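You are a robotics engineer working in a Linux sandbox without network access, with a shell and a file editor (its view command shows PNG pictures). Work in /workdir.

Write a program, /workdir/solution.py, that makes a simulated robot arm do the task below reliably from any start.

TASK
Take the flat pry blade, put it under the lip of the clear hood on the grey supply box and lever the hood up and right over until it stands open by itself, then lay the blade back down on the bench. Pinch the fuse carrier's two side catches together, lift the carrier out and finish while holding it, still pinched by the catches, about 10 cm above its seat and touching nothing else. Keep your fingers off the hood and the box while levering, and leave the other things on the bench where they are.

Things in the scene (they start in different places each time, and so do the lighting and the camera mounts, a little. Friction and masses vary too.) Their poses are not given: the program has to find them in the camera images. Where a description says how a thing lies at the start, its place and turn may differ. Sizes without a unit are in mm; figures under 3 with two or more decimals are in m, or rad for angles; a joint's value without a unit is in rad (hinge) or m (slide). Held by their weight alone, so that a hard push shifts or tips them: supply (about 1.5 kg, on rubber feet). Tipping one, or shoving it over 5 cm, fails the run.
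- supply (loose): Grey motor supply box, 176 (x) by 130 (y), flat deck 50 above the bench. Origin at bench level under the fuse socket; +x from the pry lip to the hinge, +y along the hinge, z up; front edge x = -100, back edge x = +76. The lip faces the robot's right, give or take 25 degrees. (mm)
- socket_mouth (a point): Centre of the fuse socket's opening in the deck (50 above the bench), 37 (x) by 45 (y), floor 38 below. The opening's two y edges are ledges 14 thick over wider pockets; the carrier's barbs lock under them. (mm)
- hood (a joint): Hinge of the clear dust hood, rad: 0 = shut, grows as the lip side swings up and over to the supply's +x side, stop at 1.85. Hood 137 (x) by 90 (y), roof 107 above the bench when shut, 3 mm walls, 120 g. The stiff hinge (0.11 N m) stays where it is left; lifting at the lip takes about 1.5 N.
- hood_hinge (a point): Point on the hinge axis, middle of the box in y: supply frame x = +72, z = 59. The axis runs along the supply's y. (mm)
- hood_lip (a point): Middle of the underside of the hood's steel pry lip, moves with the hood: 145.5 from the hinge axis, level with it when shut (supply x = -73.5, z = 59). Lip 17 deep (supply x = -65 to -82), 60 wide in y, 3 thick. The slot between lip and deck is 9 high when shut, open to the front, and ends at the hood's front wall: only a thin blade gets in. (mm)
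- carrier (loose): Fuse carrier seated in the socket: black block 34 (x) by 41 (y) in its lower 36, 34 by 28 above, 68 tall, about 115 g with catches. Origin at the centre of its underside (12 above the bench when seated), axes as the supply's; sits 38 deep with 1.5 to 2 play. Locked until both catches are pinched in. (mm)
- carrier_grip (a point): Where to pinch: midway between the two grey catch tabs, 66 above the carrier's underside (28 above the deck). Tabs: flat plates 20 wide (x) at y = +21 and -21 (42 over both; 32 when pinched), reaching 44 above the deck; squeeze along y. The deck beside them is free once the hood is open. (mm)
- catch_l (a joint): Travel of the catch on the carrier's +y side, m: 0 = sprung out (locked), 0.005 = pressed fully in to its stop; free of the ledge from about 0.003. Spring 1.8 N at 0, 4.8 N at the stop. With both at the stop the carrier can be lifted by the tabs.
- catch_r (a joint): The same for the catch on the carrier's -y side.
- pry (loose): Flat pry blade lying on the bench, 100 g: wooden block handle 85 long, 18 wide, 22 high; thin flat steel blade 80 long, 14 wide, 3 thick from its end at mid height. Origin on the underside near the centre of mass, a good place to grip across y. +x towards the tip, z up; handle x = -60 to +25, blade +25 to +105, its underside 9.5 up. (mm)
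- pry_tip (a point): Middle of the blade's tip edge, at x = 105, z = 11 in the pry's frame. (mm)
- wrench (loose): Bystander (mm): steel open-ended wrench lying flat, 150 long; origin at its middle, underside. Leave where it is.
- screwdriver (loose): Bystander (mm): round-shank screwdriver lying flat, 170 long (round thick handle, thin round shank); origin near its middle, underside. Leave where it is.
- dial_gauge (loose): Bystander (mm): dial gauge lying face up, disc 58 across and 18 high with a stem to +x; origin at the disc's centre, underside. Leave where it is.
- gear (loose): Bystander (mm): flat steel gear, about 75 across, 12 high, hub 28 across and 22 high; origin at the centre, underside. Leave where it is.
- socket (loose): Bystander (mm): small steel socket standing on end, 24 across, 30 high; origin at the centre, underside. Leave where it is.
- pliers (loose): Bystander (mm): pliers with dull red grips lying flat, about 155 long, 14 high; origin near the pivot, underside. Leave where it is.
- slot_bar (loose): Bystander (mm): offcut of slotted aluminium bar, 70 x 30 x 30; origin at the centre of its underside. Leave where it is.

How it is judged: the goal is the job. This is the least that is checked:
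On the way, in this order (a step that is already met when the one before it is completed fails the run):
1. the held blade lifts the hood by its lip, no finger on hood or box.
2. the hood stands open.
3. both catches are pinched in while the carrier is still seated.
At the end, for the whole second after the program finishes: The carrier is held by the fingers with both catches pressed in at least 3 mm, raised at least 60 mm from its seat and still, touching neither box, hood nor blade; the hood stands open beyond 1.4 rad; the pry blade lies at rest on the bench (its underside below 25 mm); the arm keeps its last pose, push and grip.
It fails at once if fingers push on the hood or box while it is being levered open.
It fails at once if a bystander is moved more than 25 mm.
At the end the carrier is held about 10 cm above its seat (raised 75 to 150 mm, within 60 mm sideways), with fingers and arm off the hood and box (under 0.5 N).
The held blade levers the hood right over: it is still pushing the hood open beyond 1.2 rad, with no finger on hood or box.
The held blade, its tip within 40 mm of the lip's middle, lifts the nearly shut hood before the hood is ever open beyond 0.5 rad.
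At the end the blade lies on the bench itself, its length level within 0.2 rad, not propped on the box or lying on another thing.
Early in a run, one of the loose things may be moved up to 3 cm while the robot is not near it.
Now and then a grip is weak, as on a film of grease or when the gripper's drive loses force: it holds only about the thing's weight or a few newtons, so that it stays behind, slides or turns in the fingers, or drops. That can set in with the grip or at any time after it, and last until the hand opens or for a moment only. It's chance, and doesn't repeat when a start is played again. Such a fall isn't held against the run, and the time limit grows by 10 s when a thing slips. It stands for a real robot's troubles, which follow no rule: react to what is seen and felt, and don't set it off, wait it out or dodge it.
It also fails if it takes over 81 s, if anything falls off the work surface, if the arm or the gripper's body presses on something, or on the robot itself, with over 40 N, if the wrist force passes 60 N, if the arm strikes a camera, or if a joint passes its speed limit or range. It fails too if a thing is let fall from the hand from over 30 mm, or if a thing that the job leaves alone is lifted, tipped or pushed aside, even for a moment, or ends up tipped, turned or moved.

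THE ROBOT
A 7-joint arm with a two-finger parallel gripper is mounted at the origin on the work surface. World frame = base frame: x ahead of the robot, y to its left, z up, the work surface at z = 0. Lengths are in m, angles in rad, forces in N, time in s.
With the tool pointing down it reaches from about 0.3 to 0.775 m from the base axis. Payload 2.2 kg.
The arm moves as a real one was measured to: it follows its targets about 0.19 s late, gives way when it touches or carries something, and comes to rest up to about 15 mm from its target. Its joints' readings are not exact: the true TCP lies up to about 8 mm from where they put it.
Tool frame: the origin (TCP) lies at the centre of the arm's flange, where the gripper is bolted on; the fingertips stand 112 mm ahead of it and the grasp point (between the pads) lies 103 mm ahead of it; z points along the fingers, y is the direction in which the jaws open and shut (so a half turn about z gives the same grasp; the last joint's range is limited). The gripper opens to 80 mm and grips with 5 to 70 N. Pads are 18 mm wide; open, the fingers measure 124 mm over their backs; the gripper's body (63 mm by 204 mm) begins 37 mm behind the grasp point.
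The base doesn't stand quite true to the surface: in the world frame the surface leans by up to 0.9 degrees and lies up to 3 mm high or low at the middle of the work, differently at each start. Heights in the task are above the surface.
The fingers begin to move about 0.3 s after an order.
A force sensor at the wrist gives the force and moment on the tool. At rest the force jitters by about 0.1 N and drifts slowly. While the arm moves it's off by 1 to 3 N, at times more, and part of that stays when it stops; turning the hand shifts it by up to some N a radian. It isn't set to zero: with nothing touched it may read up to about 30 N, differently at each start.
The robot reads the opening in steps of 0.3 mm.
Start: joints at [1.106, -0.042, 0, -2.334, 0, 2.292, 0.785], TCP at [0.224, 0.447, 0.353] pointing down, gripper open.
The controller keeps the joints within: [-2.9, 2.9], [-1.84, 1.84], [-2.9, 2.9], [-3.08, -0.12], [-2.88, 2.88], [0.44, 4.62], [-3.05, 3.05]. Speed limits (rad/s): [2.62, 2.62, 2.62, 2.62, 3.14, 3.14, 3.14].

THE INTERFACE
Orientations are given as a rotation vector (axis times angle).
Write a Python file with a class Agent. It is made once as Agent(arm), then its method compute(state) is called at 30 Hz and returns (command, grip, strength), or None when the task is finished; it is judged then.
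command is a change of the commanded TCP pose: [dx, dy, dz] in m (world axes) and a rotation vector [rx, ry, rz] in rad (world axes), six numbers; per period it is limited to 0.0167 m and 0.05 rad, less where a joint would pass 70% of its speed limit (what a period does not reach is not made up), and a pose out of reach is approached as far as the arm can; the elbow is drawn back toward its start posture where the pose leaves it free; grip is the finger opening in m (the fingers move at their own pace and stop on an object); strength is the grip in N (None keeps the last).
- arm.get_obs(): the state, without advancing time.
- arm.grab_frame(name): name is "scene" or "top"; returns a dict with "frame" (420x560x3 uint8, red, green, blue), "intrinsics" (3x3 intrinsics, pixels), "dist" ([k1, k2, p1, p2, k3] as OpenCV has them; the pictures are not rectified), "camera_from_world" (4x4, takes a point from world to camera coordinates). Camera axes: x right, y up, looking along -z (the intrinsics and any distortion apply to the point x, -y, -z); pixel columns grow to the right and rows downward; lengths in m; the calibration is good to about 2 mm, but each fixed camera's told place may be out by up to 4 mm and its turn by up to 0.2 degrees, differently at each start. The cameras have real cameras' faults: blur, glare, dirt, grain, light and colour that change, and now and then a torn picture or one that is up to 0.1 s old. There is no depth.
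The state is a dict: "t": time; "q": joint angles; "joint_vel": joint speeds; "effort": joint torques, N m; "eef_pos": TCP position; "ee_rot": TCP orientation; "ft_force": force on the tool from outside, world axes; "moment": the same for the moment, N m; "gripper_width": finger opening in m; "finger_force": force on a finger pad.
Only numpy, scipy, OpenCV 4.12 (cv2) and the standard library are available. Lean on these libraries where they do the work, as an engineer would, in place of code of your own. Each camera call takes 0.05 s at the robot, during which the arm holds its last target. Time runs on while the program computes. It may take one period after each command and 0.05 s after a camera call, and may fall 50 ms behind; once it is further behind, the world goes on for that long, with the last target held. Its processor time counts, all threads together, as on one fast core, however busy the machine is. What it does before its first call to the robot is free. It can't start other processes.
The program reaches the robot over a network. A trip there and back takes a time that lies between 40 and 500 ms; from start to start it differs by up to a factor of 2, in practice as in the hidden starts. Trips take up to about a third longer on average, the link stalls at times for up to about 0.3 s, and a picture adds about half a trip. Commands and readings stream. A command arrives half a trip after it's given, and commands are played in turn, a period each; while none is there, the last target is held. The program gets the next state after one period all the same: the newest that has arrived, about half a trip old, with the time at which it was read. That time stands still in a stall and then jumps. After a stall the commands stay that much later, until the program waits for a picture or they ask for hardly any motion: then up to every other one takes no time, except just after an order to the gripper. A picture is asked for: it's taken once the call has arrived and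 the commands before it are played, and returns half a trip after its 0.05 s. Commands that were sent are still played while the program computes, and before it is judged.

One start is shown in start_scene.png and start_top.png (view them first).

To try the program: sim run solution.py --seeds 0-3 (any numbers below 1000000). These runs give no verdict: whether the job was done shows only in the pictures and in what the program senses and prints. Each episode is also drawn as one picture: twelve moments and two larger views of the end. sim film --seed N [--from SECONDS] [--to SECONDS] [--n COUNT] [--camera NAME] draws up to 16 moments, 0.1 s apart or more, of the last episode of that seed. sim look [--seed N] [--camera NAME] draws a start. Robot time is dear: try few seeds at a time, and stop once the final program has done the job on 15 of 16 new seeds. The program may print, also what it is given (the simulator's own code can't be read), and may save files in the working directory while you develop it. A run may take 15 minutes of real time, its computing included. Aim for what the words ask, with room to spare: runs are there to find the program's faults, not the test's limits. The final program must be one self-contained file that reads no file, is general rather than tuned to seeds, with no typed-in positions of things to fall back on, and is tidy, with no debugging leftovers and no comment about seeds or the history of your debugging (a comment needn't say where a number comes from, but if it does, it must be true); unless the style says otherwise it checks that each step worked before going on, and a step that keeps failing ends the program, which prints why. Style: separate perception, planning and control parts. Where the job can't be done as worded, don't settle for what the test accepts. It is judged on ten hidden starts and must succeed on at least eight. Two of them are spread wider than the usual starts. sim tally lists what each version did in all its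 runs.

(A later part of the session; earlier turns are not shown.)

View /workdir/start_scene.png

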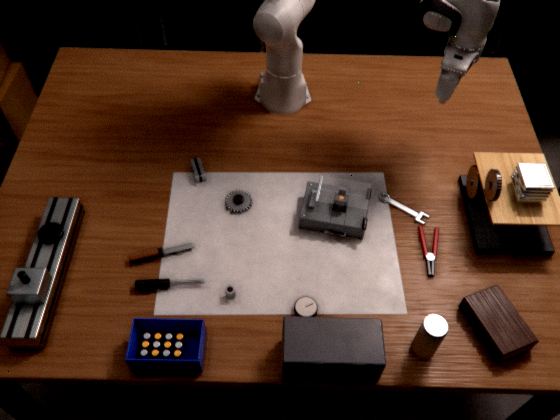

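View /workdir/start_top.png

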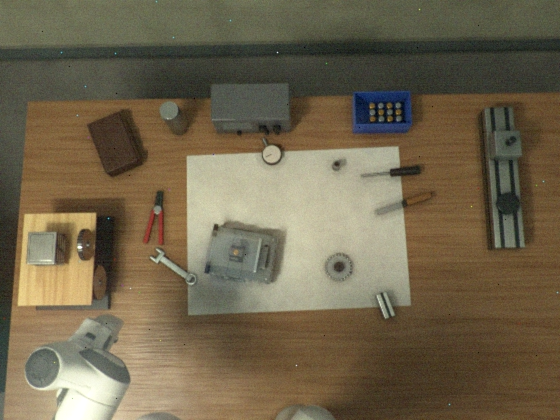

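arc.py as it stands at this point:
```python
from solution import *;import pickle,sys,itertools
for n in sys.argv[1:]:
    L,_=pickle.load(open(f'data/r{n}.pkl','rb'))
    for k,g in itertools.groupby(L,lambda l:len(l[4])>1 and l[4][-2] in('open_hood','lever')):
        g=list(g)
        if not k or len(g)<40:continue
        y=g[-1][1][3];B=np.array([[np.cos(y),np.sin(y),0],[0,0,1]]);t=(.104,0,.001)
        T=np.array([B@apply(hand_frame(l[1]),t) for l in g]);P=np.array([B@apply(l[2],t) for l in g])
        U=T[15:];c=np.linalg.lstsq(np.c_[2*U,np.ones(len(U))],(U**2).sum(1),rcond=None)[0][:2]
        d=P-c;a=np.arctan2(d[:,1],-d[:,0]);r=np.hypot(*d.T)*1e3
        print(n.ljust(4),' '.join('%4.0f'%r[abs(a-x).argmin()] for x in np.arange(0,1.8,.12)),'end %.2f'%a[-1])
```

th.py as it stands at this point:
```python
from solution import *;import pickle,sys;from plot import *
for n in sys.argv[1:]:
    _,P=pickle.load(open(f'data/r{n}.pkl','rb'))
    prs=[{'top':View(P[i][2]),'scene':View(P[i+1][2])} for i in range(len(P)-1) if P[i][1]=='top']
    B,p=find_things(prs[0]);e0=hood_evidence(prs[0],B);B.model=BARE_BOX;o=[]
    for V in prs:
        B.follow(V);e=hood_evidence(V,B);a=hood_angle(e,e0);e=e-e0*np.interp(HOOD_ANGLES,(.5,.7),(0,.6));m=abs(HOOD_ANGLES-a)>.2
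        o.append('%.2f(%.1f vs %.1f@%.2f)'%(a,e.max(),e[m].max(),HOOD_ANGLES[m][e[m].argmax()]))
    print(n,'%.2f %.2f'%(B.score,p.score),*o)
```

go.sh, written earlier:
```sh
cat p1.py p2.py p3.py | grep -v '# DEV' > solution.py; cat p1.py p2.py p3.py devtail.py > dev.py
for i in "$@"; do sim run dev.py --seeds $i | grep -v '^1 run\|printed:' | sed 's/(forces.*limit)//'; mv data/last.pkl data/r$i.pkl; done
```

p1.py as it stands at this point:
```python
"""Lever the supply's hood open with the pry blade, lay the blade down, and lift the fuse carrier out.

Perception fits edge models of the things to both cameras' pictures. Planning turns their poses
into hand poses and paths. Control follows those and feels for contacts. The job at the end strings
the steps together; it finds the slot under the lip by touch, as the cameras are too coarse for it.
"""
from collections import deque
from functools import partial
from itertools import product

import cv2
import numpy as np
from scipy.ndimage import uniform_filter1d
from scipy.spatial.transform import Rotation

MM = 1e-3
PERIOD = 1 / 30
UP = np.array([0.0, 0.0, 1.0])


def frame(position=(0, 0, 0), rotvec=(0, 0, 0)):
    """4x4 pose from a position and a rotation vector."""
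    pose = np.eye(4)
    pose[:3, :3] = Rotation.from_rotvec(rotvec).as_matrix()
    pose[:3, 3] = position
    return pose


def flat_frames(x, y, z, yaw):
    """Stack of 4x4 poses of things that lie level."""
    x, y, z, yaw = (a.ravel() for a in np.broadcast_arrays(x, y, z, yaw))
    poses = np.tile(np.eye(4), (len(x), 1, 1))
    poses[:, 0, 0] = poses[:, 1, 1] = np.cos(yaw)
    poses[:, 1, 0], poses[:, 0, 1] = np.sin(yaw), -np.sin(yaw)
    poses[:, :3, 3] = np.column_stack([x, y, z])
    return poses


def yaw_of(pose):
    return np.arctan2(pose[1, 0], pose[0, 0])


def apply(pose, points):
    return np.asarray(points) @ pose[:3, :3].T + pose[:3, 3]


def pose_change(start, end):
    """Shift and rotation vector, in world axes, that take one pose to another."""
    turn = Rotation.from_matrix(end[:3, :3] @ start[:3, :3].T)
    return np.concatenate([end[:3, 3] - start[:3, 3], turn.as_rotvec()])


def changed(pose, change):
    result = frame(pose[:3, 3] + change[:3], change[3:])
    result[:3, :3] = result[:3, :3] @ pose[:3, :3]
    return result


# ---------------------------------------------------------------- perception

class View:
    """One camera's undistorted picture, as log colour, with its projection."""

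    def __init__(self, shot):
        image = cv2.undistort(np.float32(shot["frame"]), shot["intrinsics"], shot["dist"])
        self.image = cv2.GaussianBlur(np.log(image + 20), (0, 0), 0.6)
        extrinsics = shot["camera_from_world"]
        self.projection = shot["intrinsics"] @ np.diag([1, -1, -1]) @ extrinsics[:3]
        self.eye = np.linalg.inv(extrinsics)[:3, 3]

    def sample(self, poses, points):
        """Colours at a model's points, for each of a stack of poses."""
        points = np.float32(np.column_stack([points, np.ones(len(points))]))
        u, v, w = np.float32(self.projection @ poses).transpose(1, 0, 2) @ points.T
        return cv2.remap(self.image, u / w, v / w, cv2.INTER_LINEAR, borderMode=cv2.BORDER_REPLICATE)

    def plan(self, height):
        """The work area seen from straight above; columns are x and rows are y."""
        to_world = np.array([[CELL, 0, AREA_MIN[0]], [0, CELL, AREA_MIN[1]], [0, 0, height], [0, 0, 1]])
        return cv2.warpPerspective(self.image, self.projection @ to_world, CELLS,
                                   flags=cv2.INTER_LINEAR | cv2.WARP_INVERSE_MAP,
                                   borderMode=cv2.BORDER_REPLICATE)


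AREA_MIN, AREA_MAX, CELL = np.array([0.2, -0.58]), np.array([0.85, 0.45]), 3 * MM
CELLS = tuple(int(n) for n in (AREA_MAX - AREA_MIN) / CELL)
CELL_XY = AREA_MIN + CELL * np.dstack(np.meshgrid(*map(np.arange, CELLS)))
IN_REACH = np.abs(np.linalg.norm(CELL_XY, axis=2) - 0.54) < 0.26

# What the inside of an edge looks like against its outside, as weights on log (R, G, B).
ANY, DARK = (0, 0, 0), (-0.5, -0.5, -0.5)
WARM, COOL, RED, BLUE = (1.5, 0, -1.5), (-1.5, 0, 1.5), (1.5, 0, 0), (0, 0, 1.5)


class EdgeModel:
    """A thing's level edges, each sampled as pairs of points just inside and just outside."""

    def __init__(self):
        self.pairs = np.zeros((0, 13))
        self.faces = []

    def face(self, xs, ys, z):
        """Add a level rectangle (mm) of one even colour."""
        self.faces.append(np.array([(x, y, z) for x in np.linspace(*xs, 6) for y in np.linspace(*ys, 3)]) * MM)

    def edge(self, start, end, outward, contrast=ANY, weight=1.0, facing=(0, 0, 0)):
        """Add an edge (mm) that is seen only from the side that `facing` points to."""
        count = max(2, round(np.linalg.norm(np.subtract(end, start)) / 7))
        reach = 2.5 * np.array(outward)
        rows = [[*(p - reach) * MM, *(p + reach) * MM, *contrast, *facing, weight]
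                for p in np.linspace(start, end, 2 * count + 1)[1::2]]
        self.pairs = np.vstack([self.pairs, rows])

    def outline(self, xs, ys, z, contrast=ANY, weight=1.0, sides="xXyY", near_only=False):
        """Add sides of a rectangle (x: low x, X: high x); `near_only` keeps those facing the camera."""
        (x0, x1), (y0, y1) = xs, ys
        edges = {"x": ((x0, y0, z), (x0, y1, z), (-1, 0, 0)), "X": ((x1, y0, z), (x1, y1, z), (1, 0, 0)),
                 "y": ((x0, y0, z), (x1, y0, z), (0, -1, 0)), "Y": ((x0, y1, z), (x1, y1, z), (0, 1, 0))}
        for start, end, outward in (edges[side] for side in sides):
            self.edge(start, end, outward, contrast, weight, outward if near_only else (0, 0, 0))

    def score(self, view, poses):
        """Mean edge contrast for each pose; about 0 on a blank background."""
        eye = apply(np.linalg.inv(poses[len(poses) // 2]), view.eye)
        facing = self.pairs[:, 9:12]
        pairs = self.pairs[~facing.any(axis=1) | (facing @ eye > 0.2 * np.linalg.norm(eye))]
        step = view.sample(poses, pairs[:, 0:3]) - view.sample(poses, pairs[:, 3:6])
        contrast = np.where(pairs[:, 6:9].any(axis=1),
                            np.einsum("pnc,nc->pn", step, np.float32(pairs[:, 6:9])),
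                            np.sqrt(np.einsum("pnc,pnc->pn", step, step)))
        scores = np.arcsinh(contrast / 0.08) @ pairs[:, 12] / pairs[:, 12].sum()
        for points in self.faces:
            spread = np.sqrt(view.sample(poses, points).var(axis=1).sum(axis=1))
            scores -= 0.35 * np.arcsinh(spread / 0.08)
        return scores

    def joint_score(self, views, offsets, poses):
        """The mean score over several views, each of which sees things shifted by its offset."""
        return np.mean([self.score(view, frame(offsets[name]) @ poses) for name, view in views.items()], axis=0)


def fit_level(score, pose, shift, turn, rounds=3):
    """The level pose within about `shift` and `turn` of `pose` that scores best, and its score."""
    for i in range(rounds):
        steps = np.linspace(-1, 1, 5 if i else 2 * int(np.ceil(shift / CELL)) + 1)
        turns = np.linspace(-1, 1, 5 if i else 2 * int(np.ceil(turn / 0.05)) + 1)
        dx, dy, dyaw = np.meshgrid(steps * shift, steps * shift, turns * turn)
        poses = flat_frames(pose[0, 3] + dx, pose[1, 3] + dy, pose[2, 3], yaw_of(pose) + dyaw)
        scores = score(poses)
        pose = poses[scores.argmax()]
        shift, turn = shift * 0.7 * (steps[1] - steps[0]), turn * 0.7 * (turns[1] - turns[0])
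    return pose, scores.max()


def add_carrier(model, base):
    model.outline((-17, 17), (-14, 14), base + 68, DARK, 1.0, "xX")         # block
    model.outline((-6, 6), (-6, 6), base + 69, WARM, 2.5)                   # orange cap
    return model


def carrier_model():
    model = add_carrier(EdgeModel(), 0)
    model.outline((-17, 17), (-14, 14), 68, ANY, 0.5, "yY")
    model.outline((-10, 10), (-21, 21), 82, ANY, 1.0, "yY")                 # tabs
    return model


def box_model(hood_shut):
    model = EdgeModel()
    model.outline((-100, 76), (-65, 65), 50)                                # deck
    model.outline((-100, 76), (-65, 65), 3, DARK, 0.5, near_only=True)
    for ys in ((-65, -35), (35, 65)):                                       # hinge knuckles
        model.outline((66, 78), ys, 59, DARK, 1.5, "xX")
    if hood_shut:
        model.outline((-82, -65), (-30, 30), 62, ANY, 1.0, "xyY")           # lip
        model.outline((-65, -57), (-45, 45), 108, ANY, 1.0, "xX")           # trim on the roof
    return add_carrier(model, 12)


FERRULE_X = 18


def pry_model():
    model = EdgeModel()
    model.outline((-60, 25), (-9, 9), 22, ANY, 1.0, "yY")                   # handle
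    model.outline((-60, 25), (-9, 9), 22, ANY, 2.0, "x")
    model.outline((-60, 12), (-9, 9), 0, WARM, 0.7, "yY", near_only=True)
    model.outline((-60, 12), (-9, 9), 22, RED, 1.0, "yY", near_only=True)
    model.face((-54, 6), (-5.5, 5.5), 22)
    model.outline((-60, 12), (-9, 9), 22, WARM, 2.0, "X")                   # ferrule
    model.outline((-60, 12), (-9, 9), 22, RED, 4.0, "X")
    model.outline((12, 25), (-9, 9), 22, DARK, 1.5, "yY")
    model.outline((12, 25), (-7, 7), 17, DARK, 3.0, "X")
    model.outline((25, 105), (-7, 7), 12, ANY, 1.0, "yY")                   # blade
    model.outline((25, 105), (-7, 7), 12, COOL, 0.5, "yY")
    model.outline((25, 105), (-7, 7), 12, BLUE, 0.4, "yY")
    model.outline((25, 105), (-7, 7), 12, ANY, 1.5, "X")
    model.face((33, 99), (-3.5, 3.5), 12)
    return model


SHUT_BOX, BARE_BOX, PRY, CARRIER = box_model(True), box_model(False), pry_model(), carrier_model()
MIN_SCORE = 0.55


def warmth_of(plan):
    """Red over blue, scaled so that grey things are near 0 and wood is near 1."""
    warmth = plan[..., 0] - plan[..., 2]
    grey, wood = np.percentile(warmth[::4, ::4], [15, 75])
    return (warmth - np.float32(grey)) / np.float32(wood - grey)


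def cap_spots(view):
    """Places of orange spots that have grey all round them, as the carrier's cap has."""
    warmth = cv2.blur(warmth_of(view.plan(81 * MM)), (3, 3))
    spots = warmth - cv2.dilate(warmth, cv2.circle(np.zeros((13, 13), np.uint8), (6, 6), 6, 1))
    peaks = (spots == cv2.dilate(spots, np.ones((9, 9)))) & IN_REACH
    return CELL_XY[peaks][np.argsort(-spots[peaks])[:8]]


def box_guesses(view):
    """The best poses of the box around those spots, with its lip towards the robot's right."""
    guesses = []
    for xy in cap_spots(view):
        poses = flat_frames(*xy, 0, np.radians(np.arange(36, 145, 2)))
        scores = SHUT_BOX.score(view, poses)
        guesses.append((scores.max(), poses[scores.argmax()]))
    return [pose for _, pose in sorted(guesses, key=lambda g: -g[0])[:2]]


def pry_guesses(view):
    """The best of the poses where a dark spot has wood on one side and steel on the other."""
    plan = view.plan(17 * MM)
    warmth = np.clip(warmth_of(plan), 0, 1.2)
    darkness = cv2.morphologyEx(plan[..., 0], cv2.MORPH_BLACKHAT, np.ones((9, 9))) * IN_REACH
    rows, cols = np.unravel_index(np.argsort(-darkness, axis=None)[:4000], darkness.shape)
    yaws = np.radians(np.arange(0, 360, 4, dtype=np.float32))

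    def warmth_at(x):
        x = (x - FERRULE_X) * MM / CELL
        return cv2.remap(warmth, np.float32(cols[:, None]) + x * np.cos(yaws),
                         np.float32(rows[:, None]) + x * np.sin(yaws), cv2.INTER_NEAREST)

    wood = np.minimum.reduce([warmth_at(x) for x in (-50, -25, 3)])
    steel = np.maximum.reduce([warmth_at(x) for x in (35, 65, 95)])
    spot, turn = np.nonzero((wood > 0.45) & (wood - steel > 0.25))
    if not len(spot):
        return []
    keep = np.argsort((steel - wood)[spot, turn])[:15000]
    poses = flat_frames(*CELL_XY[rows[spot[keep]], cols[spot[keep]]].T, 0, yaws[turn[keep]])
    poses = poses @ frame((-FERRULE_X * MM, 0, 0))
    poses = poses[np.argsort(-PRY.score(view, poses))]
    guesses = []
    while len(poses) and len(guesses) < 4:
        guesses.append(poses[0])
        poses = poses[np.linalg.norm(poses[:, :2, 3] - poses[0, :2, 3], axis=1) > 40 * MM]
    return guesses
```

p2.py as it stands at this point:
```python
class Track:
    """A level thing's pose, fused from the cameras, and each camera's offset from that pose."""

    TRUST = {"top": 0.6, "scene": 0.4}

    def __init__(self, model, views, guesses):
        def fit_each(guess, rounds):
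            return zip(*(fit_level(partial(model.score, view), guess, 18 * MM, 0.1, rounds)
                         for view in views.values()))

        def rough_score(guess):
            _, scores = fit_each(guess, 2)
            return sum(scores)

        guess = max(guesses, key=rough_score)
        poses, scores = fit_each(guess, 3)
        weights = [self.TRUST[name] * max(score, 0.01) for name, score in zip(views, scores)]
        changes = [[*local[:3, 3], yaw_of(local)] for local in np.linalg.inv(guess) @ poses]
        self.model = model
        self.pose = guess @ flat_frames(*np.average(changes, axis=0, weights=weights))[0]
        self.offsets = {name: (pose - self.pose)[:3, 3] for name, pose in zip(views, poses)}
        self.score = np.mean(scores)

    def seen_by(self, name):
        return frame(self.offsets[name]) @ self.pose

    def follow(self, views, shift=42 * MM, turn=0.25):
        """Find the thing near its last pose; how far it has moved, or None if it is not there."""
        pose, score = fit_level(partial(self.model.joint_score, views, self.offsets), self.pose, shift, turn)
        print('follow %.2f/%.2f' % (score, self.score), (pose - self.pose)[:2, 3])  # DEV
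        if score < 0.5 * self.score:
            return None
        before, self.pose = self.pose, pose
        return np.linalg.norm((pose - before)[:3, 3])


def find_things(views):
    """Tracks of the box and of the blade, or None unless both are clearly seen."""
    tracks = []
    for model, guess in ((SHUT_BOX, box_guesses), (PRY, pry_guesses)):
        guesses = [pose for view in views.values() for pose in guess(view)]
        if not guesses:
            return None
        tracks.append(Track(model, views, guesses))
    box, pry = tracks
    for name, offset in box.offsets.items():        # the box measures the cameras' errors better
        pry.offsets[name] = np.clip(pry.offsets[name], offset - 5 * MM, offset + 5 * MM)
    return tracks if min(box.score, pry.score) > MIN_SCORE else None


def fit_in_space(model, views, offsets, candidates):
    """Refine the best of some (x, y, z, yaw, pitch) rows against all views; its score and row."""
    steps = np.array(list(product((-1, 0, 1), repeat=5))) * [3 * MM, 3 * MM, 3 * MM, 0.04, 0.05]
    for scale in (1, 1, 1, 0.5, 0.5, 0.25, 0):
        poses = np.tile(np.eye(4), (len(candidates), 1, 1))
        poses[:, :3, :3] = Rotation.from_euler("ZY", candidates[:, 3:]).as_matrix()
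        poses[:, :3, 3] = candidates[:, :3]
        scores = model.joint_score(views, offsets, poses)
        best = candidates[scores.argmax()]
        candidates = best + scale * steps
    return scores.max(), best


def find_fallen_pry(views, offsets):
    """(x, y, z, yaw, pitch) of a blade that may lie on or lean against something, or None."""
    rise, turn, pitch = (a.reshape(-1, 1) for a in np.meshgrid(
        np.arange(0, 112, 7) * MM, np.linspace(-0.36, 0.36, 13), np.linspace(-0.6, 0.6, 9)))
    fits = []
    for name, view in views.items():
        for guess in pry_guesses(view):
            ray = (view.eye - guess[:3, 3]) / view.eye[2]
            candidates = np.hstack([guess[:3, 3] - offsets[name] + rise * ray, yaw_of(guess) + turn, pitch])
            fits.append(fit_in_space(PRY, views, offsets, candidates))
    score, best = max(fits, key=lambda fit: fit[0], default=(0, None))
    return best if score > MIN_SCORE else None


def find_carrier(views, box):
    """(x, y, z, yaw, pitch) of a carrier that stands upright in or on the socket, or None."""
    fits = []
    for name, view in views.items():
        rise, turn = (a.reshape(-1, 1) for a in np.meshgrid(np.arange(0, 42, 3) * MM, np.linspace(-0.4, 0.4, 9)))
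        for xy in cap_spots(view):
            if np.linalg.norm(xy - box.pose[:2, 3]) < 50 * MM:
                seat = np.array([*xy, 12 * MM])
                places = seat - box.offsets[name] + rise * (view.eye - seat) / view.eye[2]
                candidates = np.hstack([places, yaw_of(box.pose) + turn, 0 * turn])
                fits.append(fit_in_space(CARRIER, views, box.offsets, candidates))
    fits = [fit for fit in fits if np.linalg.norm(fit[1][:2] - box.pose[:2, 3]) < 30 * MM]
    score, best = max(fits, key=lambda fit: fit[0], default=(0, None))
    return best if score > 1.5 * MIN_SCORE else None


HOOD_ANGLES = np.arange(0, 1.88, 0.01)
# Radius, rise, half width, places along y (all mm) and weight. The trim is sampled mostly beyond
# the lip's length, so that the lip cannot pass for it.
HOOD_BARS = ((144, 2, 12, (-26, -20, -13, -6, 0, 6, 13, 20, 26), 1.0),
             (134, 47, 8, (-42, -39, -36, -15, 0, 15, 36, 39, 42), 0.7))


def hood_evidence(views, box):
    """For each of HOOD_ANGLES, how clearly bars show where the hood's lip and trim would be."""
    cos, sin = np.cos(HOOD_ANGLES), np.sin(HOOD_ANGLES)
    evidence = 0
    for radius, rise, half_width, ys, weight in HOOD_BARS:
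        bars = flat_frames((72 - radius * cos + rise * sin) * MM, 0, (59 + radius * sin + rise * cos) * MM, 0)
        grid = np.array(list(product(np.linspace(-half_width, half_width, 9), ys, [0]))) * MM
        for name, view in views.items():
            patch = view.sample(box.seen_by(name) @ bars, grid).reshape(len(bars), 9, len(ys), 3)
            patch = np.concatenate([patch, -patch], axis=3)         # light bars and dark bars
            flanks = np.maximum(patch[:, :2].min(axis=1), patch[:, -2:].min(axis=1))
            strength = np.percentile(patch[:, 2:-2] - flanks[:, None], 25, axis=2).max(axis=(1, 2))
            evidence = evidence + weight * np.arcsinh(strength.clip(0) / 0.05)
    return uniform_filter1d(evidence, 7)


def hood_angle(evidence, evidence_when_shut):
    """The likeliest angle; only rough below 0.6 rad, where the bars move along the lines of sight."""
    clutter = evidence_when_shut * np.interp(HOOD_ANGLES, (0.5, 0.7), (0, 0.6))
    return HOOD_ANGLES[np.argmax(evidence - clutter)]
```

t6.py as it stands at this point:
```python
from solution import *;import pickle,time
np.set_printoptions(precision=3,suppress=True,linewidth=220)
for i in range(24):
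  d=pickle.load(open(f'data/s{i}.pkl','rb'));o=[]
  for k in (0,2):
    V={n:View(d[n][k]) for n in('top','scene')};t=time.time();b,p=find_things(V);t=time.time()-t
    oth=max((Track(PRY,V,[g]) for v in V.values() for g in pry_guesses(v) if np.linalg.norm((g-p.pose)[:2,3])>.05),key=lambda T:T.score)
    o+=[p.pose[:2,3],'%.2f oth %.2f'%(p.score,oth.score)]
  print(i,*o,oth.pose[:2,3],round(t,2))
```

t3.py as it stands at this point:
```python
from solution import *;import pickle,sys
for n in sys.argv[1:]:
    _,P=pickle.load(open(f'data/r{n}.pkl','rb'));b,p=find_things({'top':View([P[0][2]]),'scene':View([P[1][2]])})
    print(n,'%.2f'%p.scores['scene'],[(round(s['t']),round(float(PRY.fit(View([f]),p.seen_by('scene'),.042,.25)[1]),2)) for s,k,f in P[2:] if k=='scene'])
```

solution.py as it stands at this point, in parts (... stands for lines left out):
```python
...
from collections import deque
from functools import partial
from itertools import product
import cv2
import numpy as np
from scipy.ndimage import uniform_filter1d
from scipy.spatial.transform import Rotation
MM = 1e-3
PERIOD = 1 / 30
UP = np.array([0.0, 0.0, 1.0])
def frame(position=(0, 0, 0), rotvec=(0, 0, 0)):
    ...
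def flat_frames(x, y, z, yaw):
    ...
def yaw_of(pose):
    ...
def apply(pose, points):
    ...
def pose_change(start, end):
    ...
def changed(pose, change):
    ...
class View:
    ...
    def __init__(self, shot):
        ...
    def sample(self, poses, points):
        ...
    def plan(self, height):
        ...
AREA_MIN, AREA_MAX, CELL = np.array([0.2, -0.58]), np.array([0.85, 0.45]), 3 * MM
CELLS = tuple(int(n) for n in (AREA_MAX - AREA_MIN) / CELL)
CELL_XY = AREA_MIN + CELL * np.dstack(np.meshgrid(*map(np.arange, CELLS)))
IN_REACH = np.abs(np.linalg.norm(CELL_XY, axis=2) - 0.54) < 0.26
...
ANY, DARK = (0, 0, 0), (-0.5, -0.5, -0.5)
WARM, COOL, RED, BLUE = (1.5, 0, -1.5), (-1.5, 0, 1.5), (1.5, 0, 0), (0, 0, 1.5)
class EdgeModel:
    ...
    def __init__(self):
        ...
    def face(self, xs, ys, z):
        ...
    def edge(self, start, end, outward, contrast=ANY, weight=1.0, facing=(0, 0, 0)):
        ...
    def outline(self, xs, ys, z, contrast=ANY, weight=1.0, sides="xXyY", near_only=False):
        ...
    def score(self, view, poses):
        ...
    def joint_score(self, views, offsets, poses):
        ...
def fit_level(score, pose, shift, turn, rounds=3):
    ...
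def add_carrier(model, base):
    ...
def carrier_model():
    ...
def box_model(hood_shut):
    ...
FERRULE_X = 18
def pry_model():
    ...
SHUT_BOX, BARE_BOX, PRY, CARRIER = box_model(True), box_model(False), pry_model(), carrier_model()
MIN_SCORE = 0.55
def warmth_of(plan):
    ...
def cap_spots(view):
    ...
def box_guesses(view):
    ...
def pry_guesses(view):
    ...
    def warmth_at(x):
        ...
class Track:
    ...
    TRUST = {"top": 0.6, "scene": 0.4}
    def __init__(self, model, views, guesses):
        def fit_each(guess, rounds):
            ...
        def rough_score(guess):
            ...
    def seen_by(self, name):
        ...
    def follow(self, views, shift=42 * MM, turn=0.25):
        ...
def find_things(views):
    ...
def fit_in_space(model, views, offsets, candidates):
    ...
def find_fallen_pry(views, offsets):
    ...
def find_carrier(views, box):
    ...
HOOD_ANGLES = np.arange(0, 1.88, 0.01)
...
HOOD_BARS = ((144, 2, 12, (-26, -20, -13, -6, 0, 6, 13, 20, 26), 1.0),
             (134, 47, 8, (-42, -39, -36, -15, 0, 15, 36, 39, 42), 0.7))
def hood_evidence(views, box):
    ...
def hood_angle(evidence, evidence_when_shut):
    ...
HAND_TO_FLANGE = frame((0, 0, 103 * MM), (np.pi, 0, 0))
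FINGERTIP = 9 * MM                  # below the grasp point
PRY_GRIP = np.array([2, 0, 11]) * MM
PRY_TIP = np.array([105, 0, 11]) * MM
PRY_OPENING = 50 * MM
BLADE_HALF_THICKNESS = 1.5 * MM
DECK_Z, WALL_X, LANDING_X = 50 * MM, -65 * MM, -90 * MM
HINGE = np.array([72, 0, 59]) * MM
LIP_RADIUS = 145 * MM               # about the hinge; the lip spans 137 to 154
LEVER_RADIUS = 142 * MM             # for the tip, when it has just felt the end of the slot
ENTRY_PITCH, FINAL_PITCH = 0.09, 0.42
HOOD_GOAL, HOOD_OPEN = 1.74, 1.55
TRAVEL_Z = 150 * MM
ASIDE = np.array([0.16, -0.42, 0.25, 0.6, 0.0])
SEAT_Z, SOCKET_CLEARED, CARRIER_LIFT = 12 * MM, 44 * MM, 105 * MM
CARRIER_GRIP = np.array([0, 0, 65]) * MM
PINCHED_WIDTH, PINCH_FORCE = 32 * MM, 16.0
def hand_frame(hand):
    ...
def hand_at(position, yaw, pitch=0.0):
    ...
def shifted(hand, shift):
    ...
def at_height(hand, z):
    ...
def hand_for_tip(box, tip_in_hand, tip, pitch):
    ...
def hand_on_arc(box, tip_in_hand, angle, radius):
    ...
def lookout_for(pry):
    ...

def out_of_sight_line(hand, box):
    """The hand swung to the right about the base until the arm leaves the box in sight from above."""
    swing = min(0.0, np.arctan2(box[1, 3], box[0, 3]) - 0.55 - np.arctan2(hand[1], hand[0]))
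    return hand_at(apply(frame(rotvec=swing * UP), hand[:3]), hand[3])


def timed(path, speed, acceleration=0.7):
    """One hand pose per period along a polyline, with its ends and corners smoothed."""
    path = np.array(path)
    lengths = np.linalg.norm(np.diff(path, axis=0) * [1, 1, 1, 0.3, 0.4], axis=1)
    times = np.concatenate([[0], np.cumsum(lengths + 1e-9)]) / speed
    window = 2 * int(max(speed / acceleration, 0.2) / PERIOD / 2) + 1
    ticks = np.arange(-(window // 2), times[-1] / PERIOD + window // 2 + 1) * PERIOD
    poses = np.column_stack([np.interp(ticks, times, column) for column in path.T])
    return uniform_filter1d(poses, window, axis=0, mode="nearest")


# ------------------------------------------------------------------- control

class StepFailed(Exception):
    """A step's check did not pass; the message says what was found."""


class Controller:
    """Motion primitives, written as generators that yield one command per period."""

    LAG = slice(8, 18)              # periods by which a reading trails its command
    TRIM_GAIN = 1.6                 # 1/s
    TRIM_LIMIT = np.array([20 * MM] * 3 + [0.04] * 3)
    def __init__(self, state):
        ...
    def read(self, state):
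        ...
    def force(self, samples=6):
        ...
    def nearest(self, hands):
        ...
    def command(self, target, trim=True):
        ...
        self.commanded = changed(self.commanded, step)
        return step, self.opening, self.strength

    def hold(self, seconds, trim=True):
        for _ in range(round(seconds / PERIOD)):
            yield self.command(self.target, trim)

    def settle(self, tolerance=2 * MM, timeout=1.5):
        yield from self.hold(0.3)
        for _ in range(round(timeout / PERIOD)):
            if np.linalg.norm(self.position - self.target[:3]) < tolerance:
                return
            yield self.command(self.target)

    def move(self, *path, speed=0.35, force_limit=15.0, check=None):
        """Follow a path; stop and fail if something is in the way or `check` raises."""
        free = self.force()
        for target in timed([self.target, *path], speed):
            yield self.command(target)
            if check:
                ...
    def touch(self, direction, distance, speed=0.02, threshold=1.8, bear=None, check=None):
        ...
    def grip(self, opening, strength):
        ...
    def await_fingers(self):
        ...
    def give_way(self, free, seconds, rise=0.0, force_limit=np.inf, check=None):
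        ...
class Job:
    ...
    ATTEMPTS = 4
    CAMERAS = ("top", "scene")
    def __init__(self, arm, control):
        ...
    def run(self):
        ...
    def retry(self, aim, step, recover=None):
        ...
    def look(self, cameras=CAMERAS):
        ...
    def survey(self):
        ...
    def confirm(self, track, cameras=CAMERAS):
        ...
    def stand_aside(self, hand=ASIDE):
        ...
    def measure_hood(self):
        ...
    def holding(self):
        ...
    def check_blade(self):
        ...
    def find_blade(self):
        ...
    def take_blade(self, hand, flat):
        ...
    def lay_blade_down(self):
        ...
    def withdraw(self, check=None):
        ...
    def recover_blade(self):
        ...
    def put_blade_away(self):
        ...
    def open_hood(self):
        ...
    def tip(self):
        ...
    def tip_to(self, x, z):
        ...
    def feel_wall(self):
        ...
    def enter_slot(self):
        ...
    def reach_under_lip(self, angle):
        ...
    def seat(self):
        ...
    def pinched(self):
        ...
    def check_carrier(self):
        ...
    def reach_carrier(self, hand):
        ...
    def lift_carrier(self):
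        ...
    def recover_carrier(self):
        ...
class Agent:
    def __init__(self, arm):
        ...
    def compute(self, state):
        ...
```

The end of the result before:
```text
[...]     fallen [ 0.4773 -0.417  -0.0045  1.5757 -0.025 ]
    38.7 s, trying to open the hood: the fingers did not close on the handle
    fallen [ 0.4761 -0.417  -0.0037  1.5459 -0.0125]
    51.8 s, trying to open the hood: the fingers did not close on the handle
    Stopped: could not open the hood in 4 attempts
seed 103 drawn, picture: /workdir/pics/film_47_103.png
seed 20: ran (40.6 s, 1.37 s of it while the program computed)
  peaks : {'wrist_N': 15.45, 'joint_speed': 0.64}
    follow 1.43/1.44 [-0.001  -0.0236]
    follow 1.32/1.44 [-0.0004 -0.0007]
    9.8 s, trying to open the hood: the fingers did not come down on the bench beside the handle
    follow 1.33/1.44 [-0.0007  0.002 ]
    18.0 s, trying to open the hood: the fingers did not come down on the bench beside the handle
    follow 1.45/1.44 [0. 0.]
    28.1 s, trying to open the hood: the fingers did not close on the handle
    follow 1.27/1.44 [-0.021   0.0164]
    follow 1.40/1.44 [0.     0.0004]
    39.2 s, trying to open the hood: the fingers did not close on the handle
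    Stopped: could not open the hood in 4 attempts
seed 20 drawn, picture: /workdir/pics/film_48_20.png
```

```bash
cd /workdir; python3 - <<'E'
import pickle,numpy as np
L,_=pickle.load(open('data/r20.pkl','rb'))
for l in L[10:200:20]:print(round(l[0]['t'],1),l[1][:3].round(3),l[2][:3,3].round(3),l[0]['q'].round(2))
def rep(a,b):
    global s
    assert a in s,a
    s=s.replace(a,b)
s=open('p3.py').read()
a=s.index("def timed");b=s.index("# ------------------------------------------------------------------- control")
s=s[:a]+'''def timed(path, speed, acceleration=0.7):
    """One hand pose per period through some waypoints, with the ends and corners smoothed.

    The path runs in polar coordinates about the base, so that long moves stay within reach.
    """
    x, y, *others = np.transpose(path)
    polar = np.column_stack([np.hypot(x, y), np.arctan2(y, x), *others])
    steps = np.diff(polar, axis=0) * [1, 1, 1, 0.3, 0.4]
    steps[:, 1] *= (polar[:-1, 0] + polar[1:, 0]) / 2
    times = np.concatenate([[0], np.cumsum(np.linalg.norm(steps, axis=1) + 1e-9)]) / speed
    window = 2 * int(max(speed / acceleration, 0.2) / PERIOD / 2) + 1
    ticks = np.arange(-(window // 2), times[-1] / PERIOD + window // 2 + 1) * PERIOD
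    columns = [np.interp(ticks, times, column) for column in polar.T]
    reach, bearing, *others = uniform_filter1d(columns, window, axis=1, mode="nearest")
    return np.column_stack([reach * np.cos(bearing), reach * np.sin(bearing), *others])


'''+s[b:]
rep('''    def settle(self, tolerance=2 * MM, timeout=1.5):
''','''    def settle(self, tolerance, timeout=1.5):
        """Wait for the trim to bring the hand to its target."""
''')
rep('''            yield self.command(self.target)

    def move''','''            yield self.command(self.target)
        if np.linalg.norm(self.position - self.target[:3]) > 12 * MM:
            # The arm drops what it cannot reach, so commands are counted afresh from where it is.
            self.commanded, self.trim = self.pose @ HAND_TO_FLANGE, np.zeros(6)
            self.target = hand_at(self.position, yaw_of(self.pose), -np.arcsin(self.pose[2, 0]))
            raise StepFailed("the hand did not reach its target")

    def move''')
open('p3.py','w').write(s)
s=open('p1.py').read()
rep('''SHUT_BOX, BARE_BOX, PRY, CARRIER = box_model(True), box_model(False), pry_model(), carrier_model()''','''def pry_marks():
    """The edges that tell the blade from another strip of steel lying on the wooden bench."""
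    model = EdgeModel()
    model.outline((-60, 0), (-9, 9), 22, ANY, 1.0, "xyY")
    model.outline((12, 25), (-7, 7), 17, DARK, 2.0, "X")
    model.outline((25, 105), (-7, 7), 12, ANY, 2.0, "X")
    model.outline((-60, 12), (-9, 9), 22, WARM, 3.0, "X")
    model.outline((-60, 12), (-9, 9), 22, RED, 3.0, "X")
    model.face((-54, 6), (-5.5, 5.5), 22)
    return model


SHUT_BOX, BARE_BOX, CARRIER = box_model(True), box_model(False), carrier_model()
PRY, PRY_MARKS = pry_model(), pry_marks()''')
open('p1.py','w').write(s)
s=open('p2.py').read()
rep('''    def __init__(self, model, views, guesses):
        def fit_each(guess, rounds):
            return zip(*(fit_level(partial(model.score, view), guess, 18 * MM, 0.1, rounds)
                         for view in views.values()))

        def rough_score(guess):
            _, scores = fit_each(guess, 2)
            return sum(scores)

        guess = max(guesses, key=rough_score)
        poses, scores = fit_each(guess, 3)
''','''    def __init__(self, model, views, guess):
        poses, scores = zip(*(fit_level(partial(model.score, view), guess, 21 * MM, 0.1)
                              for view in views.values()))
''')
a=s.index("    tracks = []");b=s.index("    for name, offset in box.offsets")
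s=s[:a]+'''    def likeness(pry):
        return pry.score + PRY_MARKS.joint_score(views, pry.offsets, pry.pose[None])[0]

    boxes = [Track(SHUT_BOX, views, guess) for view in views.values() for guess in box_guesses(view)]
    prys = [Track(PRY, views, guess) for view in views.values() for guess in pry_guesses(view)]
    if not (boxes and prys):
        return None
    box, pry = max(boxes, key=lambda track: track.score), max(prys, key=likeness)
'''+s[b:]
rep("return tracks if","return (box, pry) if")
rep('''            fits.append(fit_in_space(PRY, views, offsets, candidates))
    score, best = max(fits, key=lambda fit: fit[0], default=(0, None))
    return best if score > MIN_SCORE else None''','''            score, row = fit_in_space(PRY, views, offsets, candidates)
            fits.append((score + PRY_MARKS.joint_score(views, offsets, tilted_frames(row[None]))[0], row))
    score, best = max(fits, key=lambda fit: fit[0], default=(0, None))
    return best if score > 3 * MIN_SCORE else None''')
rep('''        poses = np.tile(np.eye(4), (len(candidates), 1, 1))
        poses[:, :3, :3] = Rotation.from_euler("ZY", candidates[:, 3:]).as_matrix()
        poses[:, :3, 3] = candidates[:, :3]
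        scores = model.joint_score(views, offsets, poses)''','''        scores = model.joint_score(views, offsets, tilted_frames(candidates))''')
open('p2.py','w').write(s)
s=open('p1.py').read()
rep("def yaw_of",'''def tilted_frames(rows):
    """Stack of 4x4 poses from rows of (x, y, z, yaw, pitch)."""
    poses = flat_frames(*rows[:, :3].T, 0)
    poses[:, :3, :3] = Rotation.from_euler("ZY", rows[:, 3:]).as_matrix()
    return poses


def yaw_of''')
rep("turn, rounds=3):","turn):");rep("range(rounds)","range(3)")
open('p1.py','w').write(s)
E
sh go.sh; cat > t6.py <<'E'
from solution import *;import pickle,time,sys
np.set_printoptions(precision=3,suppress=True,linewidth=220)
VV=[] if len(sys.argv)>6 else [{n:View(d[n][0]) for n in('top','scene')} for d in [pickle.load(open(f'data/s{i}.pkl','rb')) for i in range(24)]]
for n in sys.argv[1:]:
    P=pickle.load(open(f'data/r{n}.pkl','rb'))[1];VV.append({'top':View(P[0][2]),'scene':View(P[1][2])})
for i,V in enumerate(VV):
    t=time.time();b,p=find_things(V);t=time.time()-t;lk=lambda T:T.score+PRY_MARKS.joint_score(V,T.offsets,T.pose[None])[0]
    oth=max((Track(PRY,V,g) for v in V.values() for g in pry_guesses(v) if np.linalg.norm((g-p.pose)[:2,3])>.05),key=lk)
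    f=find_fallen_pry(V,b.offsets)
    print(i,p.pose[:2,3],'%.2f %.2f oth %.2f'%(p.score,lk(p),lk(oth)),oth.pose[:2,3],round(t,2),f)
E
python3 t6.py 100 101 102 103
```

```text
1.1 [0.225 0.411 0.245] [0.223 0.446 0.248] [ 1.11 -0.04  0.   -2.34 -0.    2.29  0.79]
1.7 [0.232 0.168 0.219] [0.24  0.292 0.228] [ 0.99 -0.35 -0.11 -2.71 -0.06  2.33  0.63]
2.4 [ 0.241 -0.097  0.191] [0.246 0.071 0.215] [ 0.86 -0.99 -0.72 -3.05 -0.7   2.06  0.51]
3.1 [ 0.249 -0.362  0.163] [ 0.245 -0.131  0.195] [ 0.51 -1.39 -1.21 -2.96 -1.19  1.7   0.07]
3.7 [ 0.253 -0.488  0.15 ] [ 0.246 -0.372  0.165] [ 0.55 -1.22 -1.53 -2.46 -1.28  1.84 -0.42]
5.4 [ 0.358 -0.464  0.142] [ 0.285 -0.419  0.153] [ 0.76 -1.   -1.69 -2.28 -1.14  2.03 -0.52]
6.1 [ 0.503 -0.43   0.113] [ 0.447 -0.383  0.138] [ 1.32 -0.95 -1.9  -1.99 -1.06  2.07 -0.35]
6.7 [ 0.509 -0.428  0.063] [ 0.504 -0.371  0.09 ] [ 1.58 -1.01 -2.07 -1.83 -1.05  2.1  -0.3 ]
7.4 [ 0.509 -0.428  0.049] [ 0.508 -0.379  0.056] [ 1.62 -1.05 -2.14 -1.79 -1.08  2.17 -0.3 ]
8.1 [ 0.509 -0.428  0.049] [ 0.509 -0.386  0.053] [ 1.64 -1.05 -2.16 -1.77 -1.08  2.18 -0.3 ]
0 [ 0.45  -0.174] 1.16 3.16 oth 1.47 [0.369 0.347] 0.6 [ 0.447 -0.174 -0.005  1.416 -0.038]
1 [ 0.464 -0.242] 0.96 2.97 oth 1.71 [0.381 0.383] 0.7 [ 0.466 -0.242  0.002  1.765 -0.038]
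2 [ 0.42  -0.382] 1.53 3.43 oth 1.67 [0.399 0.336] 0.71 [ 0.418 -0.384 -0.009  1.157 -0.012]
3 [ 0.54  -0.326] 0.82 2.49 oth 1.10 [ 0.446 -0.57 ] 0.61 [ 0.541 -0.324  0.001  1.336 -0.013]
4 [ 0.588 -0.209] 1.03 2.58 oth 1.94 [0.342 0.366] 0.48 [ 0.588 -0.209 -0.002  1.546 -0.013]
5 [ 0.573 -0.28 ] 1.25 3.18 oth 1.62 [0.517 0.32 ] 0.63 [ 0.572 -0.281 -0.009  1.636 -0.025]
6 [ 0.545 -0.439] 1.78 3.96 oth 1.71 [0.366 0.352] 0.53 [ 0.545 -0.44  -0.002  1.795  0.   ]
7 [ 0.578 -0.202] 1.25 3.47 oth 1.42 [0.514 0.368] 0.59 [ 0.578 -0.201 -0.003  1.446 -0.05 ]
8 [ 0.48  -0.344] 1.23 2.91 oth 1.63 [0.337 0.331] 0.59 [ 0.481 -0.344  0.007  1.257  0.038]
9 [ 0.504 -0.343] 1.20 3.15 oth 1.54 [0.461 0.41 ] 0.69 [ 0.504 -0.343  0.004  0.957  0.038]
10 [ 0.558 -0.341] 1.29 3.59 oth 1.34 [0.405 0.35 ] 0.68 [ 0.559 -0.34  -0.001  1.167  0.   ]
11 [ 0.482 -0.392] 1.21 2.65 oth 1.48 [0.391 0.334] 0.67 [ 0.482 -0.391  0.002  1.536  0.013]
12 [ 0.603 -0.243] 1.29 3.48 oth 1.36 [0.534 0.392] 0.68 [ 0.602 -0.243  0.001  1.875  0.013]
13 [ 0.702 -0.138] 1.29 3.34 oth 1.66 [0.395 0.351] 0.55 [ 0.701 -0.138 -0.004  2.234 -0.05 ]
14 [ 0.589 -0.234] 1.09 3.02 oth 1.57 [0.368 0.395] 0.63 [ 0.589 -0.233  0.     1.616 -0.038]
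15 [ 0.523 -0.13 ] 1.34 3.45 oth 1.45 [ 0.255 -0.266] 0.65 [ 0.522 -0.13  -0.002  2.194 -0.05 ]
16 [ 0.496 -0.2  ] 1.20 3.15 oth 1.28 [0.778 0.114] 0.71 [ 0.496 -0.199 -0.002  2.035  0.   ]
17 [ 0.6   -0.311] 1.17 3.05 oth 1.55 [0.347 0.407] 0.84 [ 0.599 -0.311 -0.002  1.825 -0.025]
18 [ 0.419 -0.427] 1.61 3.59 oth 1.62 [0.418 0.354] 0.71 [ 0.418 -0.429 -0.005  1.267  0.025]
19 [ 0.421 -0.356] 1.18 3.07 oth 1.24 [ 0.457 -0.562] 0.7 [ 0.42  -0.356 -0.002  1.466  0.   ]
20 [ 0.509 -0.405] 1.43 3.01 oth 1.79 [0.469 0.394] 0.86 [ 0.511 -0.403  0.008  1.047  0.013]
21 [ 0.557 -0.177] 0.95 2.63 oth 1.64 [0.376 0.397] 0.81 [ 0.557 -0.177  0.001  2.005 -0.038]
22 [ 0.483 -0.35 ] 1.05 3.00 oth 1.36 [0.477 0.405] 0.91 [ 0.485 -0.347  0.008  1.217  0.   ]
23 [ 0.533 -0.386] 1.52 3.53 oth 1.63 [0.357 0.324] 0.82 [ 0.534 -0.384  0.003  1.287  0.   ]
24 [ 0.584 -0.296] 1.01 3.06 oth 1.43 [0.503 0.414] 0.92 [ 0.584 -0.297 -0.001  1.516  0.038]
25 [ 0.62  -0.284] 1.13 2.83 oth 1.10 [0.538 0.412] 0.81 [ 0.621 -0.282  0.006  2.045  0.   ]
26 [ 0.569 -0.275] 1.03 2.88 oth 1.31 [ 0.333 -0.34 ] 0.68 [ 0.568 -0.275 -0.005  1.576 -0.013]
27 [ 0.479 -0.402] 1.49 3.22 oth 1.46 [ 0.455 -0.562] 0.86 [ 0.479 -0.405 -0.004  1.706 -0.013]
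```

```bash
cd /workdir; python3 - <<'E'
def rep(a,b):
    global s
    assert a in s,a
    s=s.replace(a,b)
s=open('p1.py').read();rep("MIN_SCORE = 0.55","MIN_SCORE, MIN_PRY_LIKENESS = 0.85, 2.0");open('p1.py','w').write(s)
s=open('p2.py').read();rep("min(box.score, pry.score) > MIN_SCORE","box.score > MIN_SCORE and likeness(pry) > MIN_PRY_LIKENESS");rep("3 * MIN_SCORE","MIN_PRY_LIKENESS");rep("1.5 * MIN_SCORE","MIN_SCORE");open('p2.py','w').write(s)
E
sh go.sh 103 20 104 105 106 107 108 109; python3 arc.py 103 20 104 105 106 107 108 109; python3 th.py 103 20 104 105 106 107 108 109; sim tally | tail -3
```

```text
seed 103: ran (55.86 s, 1.32 s of it while the program computed)
  peaks : {'wrist_N': 8.65, 'joint_speed': 0.33}
    follow 1.43/1.49 [-0.0134 -0.0113]
    follow 1.41/1.49 [0.     0.0004]
    bench 0.0007659750867760398 [ 0.1051 -0.      0.001 ] 0.017641 69.91475343704224 11.7583
    follow 1.74/1.71 [ 0.002  -0.0056]
    follow 1.77/1.71 [0. 0.]
    wall [-0.0504  0.0007  0.0817] 19.2917
    deck [-0.0912 -0.0009  0.0508] 23.1917
    slot [-0.0653 -0.0009  0.0528] 25.425
    follow 1.68/1.71 [-0.0026  0.0034]
    hood 1.72 0.004274355214532382
    down [ 0.0023 -0.0014 -0.0005] 39.4333
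    follow 1.44/1.49 [0.0027 0.0004]
    pinch 0.029601 15.654285550117493 [ 0.0009  0.0009 -0.0004] 50.5167
    end 0.029601 15.69592772527244 [-0.0034 -0.0007  0.1056]
    Done after 54.4 s: hood at 1.72 rad, blade down, carrier held.
seed 103 drawn, picture: /workdir/pics/film_49_103.png
seed 20: ran (52.92 s, 1.02 s of it while the program computed)
  peaks : {'wrist_N': 9.72, 'joint_speed': 0.28}
    follow 1.32/1.44 [ 0.     -0.0233]
    follow 1.31/1.44 [-0.0014 -0.001 ]
    bench 0.010043095038993581 [ 0.1035 -0.      0.0011] 0.017641 69.65944290161133 10.8583
    follow 2.35/2.05 [ 0.0004 -0.0004]
    wall [-0.0638 -0.0008  0.0797] 16.7417
    deck [-0.0903 -0.0016  0.0464] 20.675
    slot [-0.0648 -0.0016  0.0519] 22.9417
    follow 2.44/2.05 [ 0.0007 -0.0007]
    hood 1.74 0.0009652007563196507
    down [ 0.0025 -0.0008 -0.0013] 36.9417
    follow 1.36/1.44 [0.0026 0.0016]
    pinch 0.029302 15.73123186826706 [0.0023 0.0007 0.    ] 47.525
    end 0.029003 15.769390761852264 [-0.0009 -0.0001  0.1022]
    Done after 51.5 s: hood at 1.74 rad, blade down, carrier held.
seed 20 drawn, picture: /workdir/pics/film_50_20.png
seed 104: ran (53.41 s, 1.11 s of it while the program computed)
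  peaks : {'wrist_N': 9.73, 'joint_speed': 0.31}
    follow 1.23/1.18 [-0.0206 -0.014 ]
    follow 1.18/1.18 [0. 0.]
    bench 0.0009661565870565589 [ 0.1042 -0.      0.0012] 0.017641 69.9355137348175 11.5333
    follow 2.52/2.10 [0. 0.]
    wall [-0.0573 -0.0013  0.0809] 18.175
    deck [-0.0897  0.0009  0.0534] 21.0417
    slot [-0.0647 -0.0009  0.0518] 23.4
    follow 2.17/2.10 [-0.0004  0.    ]
    hood 1.75 0.0003674999999999651
    down [ 0.0015 -0.     -0.0007] 37.0833
    follow 1.19/1.18 [-0.0023  0.001 ]
    pinch 0.0299 15.424984297715127 [ 0.0039 -0.0002  0.0022] 48.1333
    end 0.029601 15.637906587071484 [ 0.0013 -0.0002  0.1034]
    Done after 52.0 s: hood at 1.75 rad, blade down, carrier held.
seed 104 drawn, picture: /workdir/pics/film_51_104.png
seed 105: ran (51.49 s, 0.89 s of it while the program computed)
  peaks : {'wrist_N': 9.68, 'joint_speed': 0.35}
    follow 0.97/1.03 [0.011  0.0233]
    follow 0.97/1.03 [0. 0.]
    bench 0.006835955156186187 [ 0.1049 -0.      0.0005] 0.017641 69.61674213409424 11.4417
    follow 2.33/2.07 [-0.0004  0.    ]
    wall [-0.0621  0.0003  0.0825] 16.9
    deck [-0.0908 -0.0007  0.0497] 20.6
    slot [-0.064  -0.0039  0.0524] 22.9333
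    follow 2.24/2.07 [ 0.    -0.001]
    hood 1.74 0.0010499999999999989
    down [ 0.0028 -0.0002  0.0044] 36.3917
    follow 0.94/1.03 [0.004  0.0016]
    pinch 0.029302 15.694091320037842 [ 0.0031 -0.0007  0.0011] 46.1667
    end 0.029302 15.716930329799652 [0.0009 0.0001 0.1014]
    Done after 50.1 s: hood at 1.74 rad, blade down, carrier held.
seed 105 drawn, picture: /workdir/pics/film_52_105.png
seed 106: ran (53.33 s, 1.02 s of it while the program computed)
  peaks : {'wrist_N': 9.28, 'joint_speed': 0.27}
    follow 1.20/1.05 [ 0.0251 -0.0086]
    follow 1.16/1.05 [0.0004 0.0004]
    bench -0.0002431157303435308 [ 0.1036 -0.      0.0009] 0.017641 69.84736919403076 11.6583
    follow 2.45/2.18 [0. 0.]
    wall [-0.0634  0.0007  0.0819] 17.6083
    deck [-0.0889 -0.0011  0.0532] 21.2
    slot [-0.0645 -0.0001  0.053 ] 23.3667
    follow 2.54/2.18 [0. 0.]
    hood 1.73 0.0
    down [ 0.0021 -0.0009 -0.0007] 37.0333
    follow 1.13/1.05 [-0.002  0.001]
    pinch 0.0299 15.582660897052847 [ 0.003  -0.0002 -0.0001] 47.9667
    end 0.0299 15.627992079098476 [-0.0009 -0.0002  0.1077]
    Done after 51.9 s: hood at 1.73 rad, blade down, carrier held.
seed 106 drawn, picture: /workdir/pics/film_53_106.png
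seed 107: ran (79.13 s, 1.62 s of it while the program computed)
  peaks : {'wrist_N': 10.89, 'joint_speed': 0.3}
    follow 0.31/1.25 [-0.001   0.0003]
    follow 0.97/1.25 [-0.012  -0.0233]
    follow 0.96/1.25 [0.0004 0.    ]
    bench 0.005154008879766282 [ 0.1043 -0.      0.0024] 0.017641 69.97725410687408 11.3833
    follow 2.16/2.03 [0.0004 0.0004]
    wall [-0.0598 -0.0019  0.0788] 17.4667
    deck [-0.0903 -0.0004  0.0358] 21.9083
    21.9 s, trying to open the hood: the blade did not meet the deck
    down [ 0.0044 -0.001   0.0122] 27.4167
    follow 0.99/1.25 [ 0.0053 -0.0003]
    follow 1.00/1.25 [0.     0.0004]
    bench 0.005154008879766282 [ 0.1037 -0.      0.0012] 0.017641 69.97906923294067 37.275
    follow 2.15/2.03 [-0.0004 -0.0004]
    wall [-0.0607 -0.0021  0.078 ] 43.4167
    deck [-0.0901 -0.0017  0.0485] 47.5167
    slot [-0.0648 -0.0008  0.0526] 49.8167
    follow 2.03/2.03 [ 0.0014 -0.0018]
    hood 1.72 0.0022793708013396853
    down [ 0.002  -0.0015 -0.0009] 63.5583
    follow 0.91/1.25 [ 0.0007 -0.0016]
    pinch 0.029302 16.007587015628815 [ 0.0019  0.0009 -0.0004] 73.7583
    end 0.029302 15.96903920173645 [-0.0019 -0.0005  0.1043]
    Done after 77.7 s: hood at 1.72 rad, blade down, carrier held.
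seed 107 drawn, picture: /workdir/pics/film_54_107.png
seed 108: ran (49.17 s, 1.0 s of it while the program computed)
  peaks : {'wrist_N': 7.88, 'joint_speed': 0.33}
    follow 1.06/1.11 [-0.0196 -0.0124]
    follow 1.08/1.11 [0. 0.]
    bench 0.006906548771939254 [ 0.1038 -0.      0.0005] 0.017641 69.62559700012207 10.8833
    follow 2.37/2.09 [0. 0.]
    wall [-0.0631 -0.002   0.0817] 16.0917
    deck [-0.0898  0.0011  0.0526] 18.8583
    slot [-0.0649 -0.0001  0.0519] 20.9333
    follow 2.19/2.09 [ 0.     -0.0004]
    hood 1.71 0.0003675000000000067
    down [ 0.0025 -0.0003  0.0003] 34.1583
    follow 1.00/1.11 [-0.0026  0.0004]
    pinch 0.030498 15.03286216291599 [ 0.0036 -0.0011  0.0034] 43.9417
    end 0.029601 15.418637667316943 [0.001  0.     0.1014]
    Done after 47.8 s: hood at 1.71 rad, blade down, carrier held.
seed 108 drawn, picture: /workdir/pics/film_55_108.png
seed 109: ran (80.36 s, 1.36 s of it while the program computed)
  peaks : {'wrist_N': 10.71, 'joint_speed': 0.33}
    follow 1.08/1.31 [0.     0.0004]
    bench 0.009876375706143962 [ 0.1049 -0.      0.0007] 0.01794 27.53686398267746 11.1667
    follow 2.13/1.95 [-0.0003  0.0007]
    wall [-0.0551 -0.0008  0.0809] 17.55
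    deck [-0.0892  0.0025  0.0381] 21.025
    21.0 s, trying to open the hood: the blade did not meet the deck
    down [ 0.0032 -0.0018 -0.0023] 26.9583
    follow 1.15/1.31 [-0.0034 -0.0083]
    follow 1.19/1.31 [-0.0004  0.0004]
    bench 0.009876375706143962 [ 0.1048 -0.      0.0009] 0.017641 69.91670250892639 36.8667
    follow 2.23/1.95 [ 0.    -0.001]
    wall [-0.0621  0.0002  0.0809] 43.2917
    deck [-0.0909  0.0019  0.0482] 48.05
    slot [-0.0659 -0.0006  0.0529] 50.1917
    follow 2.01/1.95 [ 0.     -0.0004]
    hood 1.78 0.00036749999999999283
    down [ 0.0033 -0.0009 -0.0003] 64.0417
    follow 1.25/1.31 [-0.003  0.001]
    pinch 0.030498 15.010719574309803 [ 0.0045 -0.0005  0.0014] 75.0417
    end 0.029601 15.391097576357424 [ 0.0032 -0.0007  0.1046]
    Done after 78.9 s: hood at 1.78 rad, blade down, carrier held.
seed 109 drawn, picture: /workdir/pics/film_56_109.png
103   140  142  142  141  140  140  140  141  141  140  139  139  140  141  143  143 end 1.68
20    140  141  141  141  141  142  142  140  140  139  140  140  141  143  145  145 end 1.67
104   137  138  138  140  140  140  140  140  141  145  144  140  139  139  139  139 end 1.69
105   138  140  141  141  141  140  140  140  140  140  140  139  141  143  145  145 end 1.70
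106   140  141  141  140  140  140  140  140  140  140  140  140  140  140  142  142 end 1.69
107   140  141  141  140  140  140  141  140  140  139  139  139  140  142  144  144 end 1.68
108   139  139  139  139  139  139  139  139  139  140  140  143  144  141  140  140 end 1.68
109   139  138  138  140  141  141  141  140  140  141  144  146  142  141  140  140 end 1.67
103 1.71 1.49 0.20(4.6 vs 1.4@0.41) 0.21(5.1 vs 4.0@0.00) 0.21(5.0 vs 4.2@0.00) 1.72(6.1 vs 1.7@0.83) 1.72(6.1 vs 1.5@0.83)
20 2.05 1.44 0.00(4.2 vs 2.5@0.21) 0.26(2.9 vs 1.9@0.49) 0.27(2.9 vs 1.6@0.49) 1.74(7.1 vs 1.3@1.41) 1.76(6.9 vs 0.9@1.42)
104 2.10 1.18 0.02(5.1 vs 4.1@0.23) 0.00(5.3 vs 4.4@0.21) 0.01(5.3 vs 4.4@0.22) 1.75(7.1 vs 0.9@1.33) 1.75(7.0 vs 1.0@1.33)
105 2.07 1.03 0.32(2.5 vs 1.6@0.04) 0.35(2.3 vs 1.6@0.04) 0.25(2.3 vs 2.2@0.46) 1.74(7.0 vs 0.4@0.92) 1.74(7.1 vs 0.6@1.45)
106 2.18 1.05 0.31(3.6 vs 1.0@0.10) 0.26(3.8 vs 1.5@0.47) 0.27(3.7 vs 1.3@0.48) 1.73(8.0 vs 0.8@1.45) 1.73(7.7 vs 0.6@1.46)
107 2.03 1.25 0.00(6.2 vs 4.1@0.33) 0.00(7.0 vs 4.7@0.21) 0.00(7.1 vs 4.7@0.21) 0.01(7.3 vs 4.7@0.35) 0.00(7.2 vs 4.7@0.21) 0.00(7.4 vs 4.7@0.21) 1.72(3.8 vs 0.9@0.96) 1.72(4.0 vs 1.3@0.96)
108 2.09 1.11 0.00(6.0 vs 4.3@0.21) 0.00(6.1 vs 4.4@0.39) 0.02(6.0 vs 4.4@0.39) 1.71(5.9 vs 1.1@1.38) 1.71(5.8 vs 0.9@0.76)
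109 1.95 1.31 0.23(4.4 vs 3.7@0.45) 0.23(4.4 vs 4.3@0.00) 0.23(4.5 vs 4.3@0.00) 0.22(4.3 vs 4.1@0.00) 1.78(5.4 vs 0.4@1.37) 1.78(5.5 vs 0.5@1.36)
version 10, dev.py: 2 runs, on seeds 20,103; peak wrist force 19 N, highest fall 0 mm, largest shift of a thing to be left alone 0 mm
version 11, dev.py: 8 runs, on seeds 20,103-109; peak wrist force 11 N, highest fall 2 mm, largest shift of a thing to be left alone 1 mm
The program as it stands hasn't run.
```

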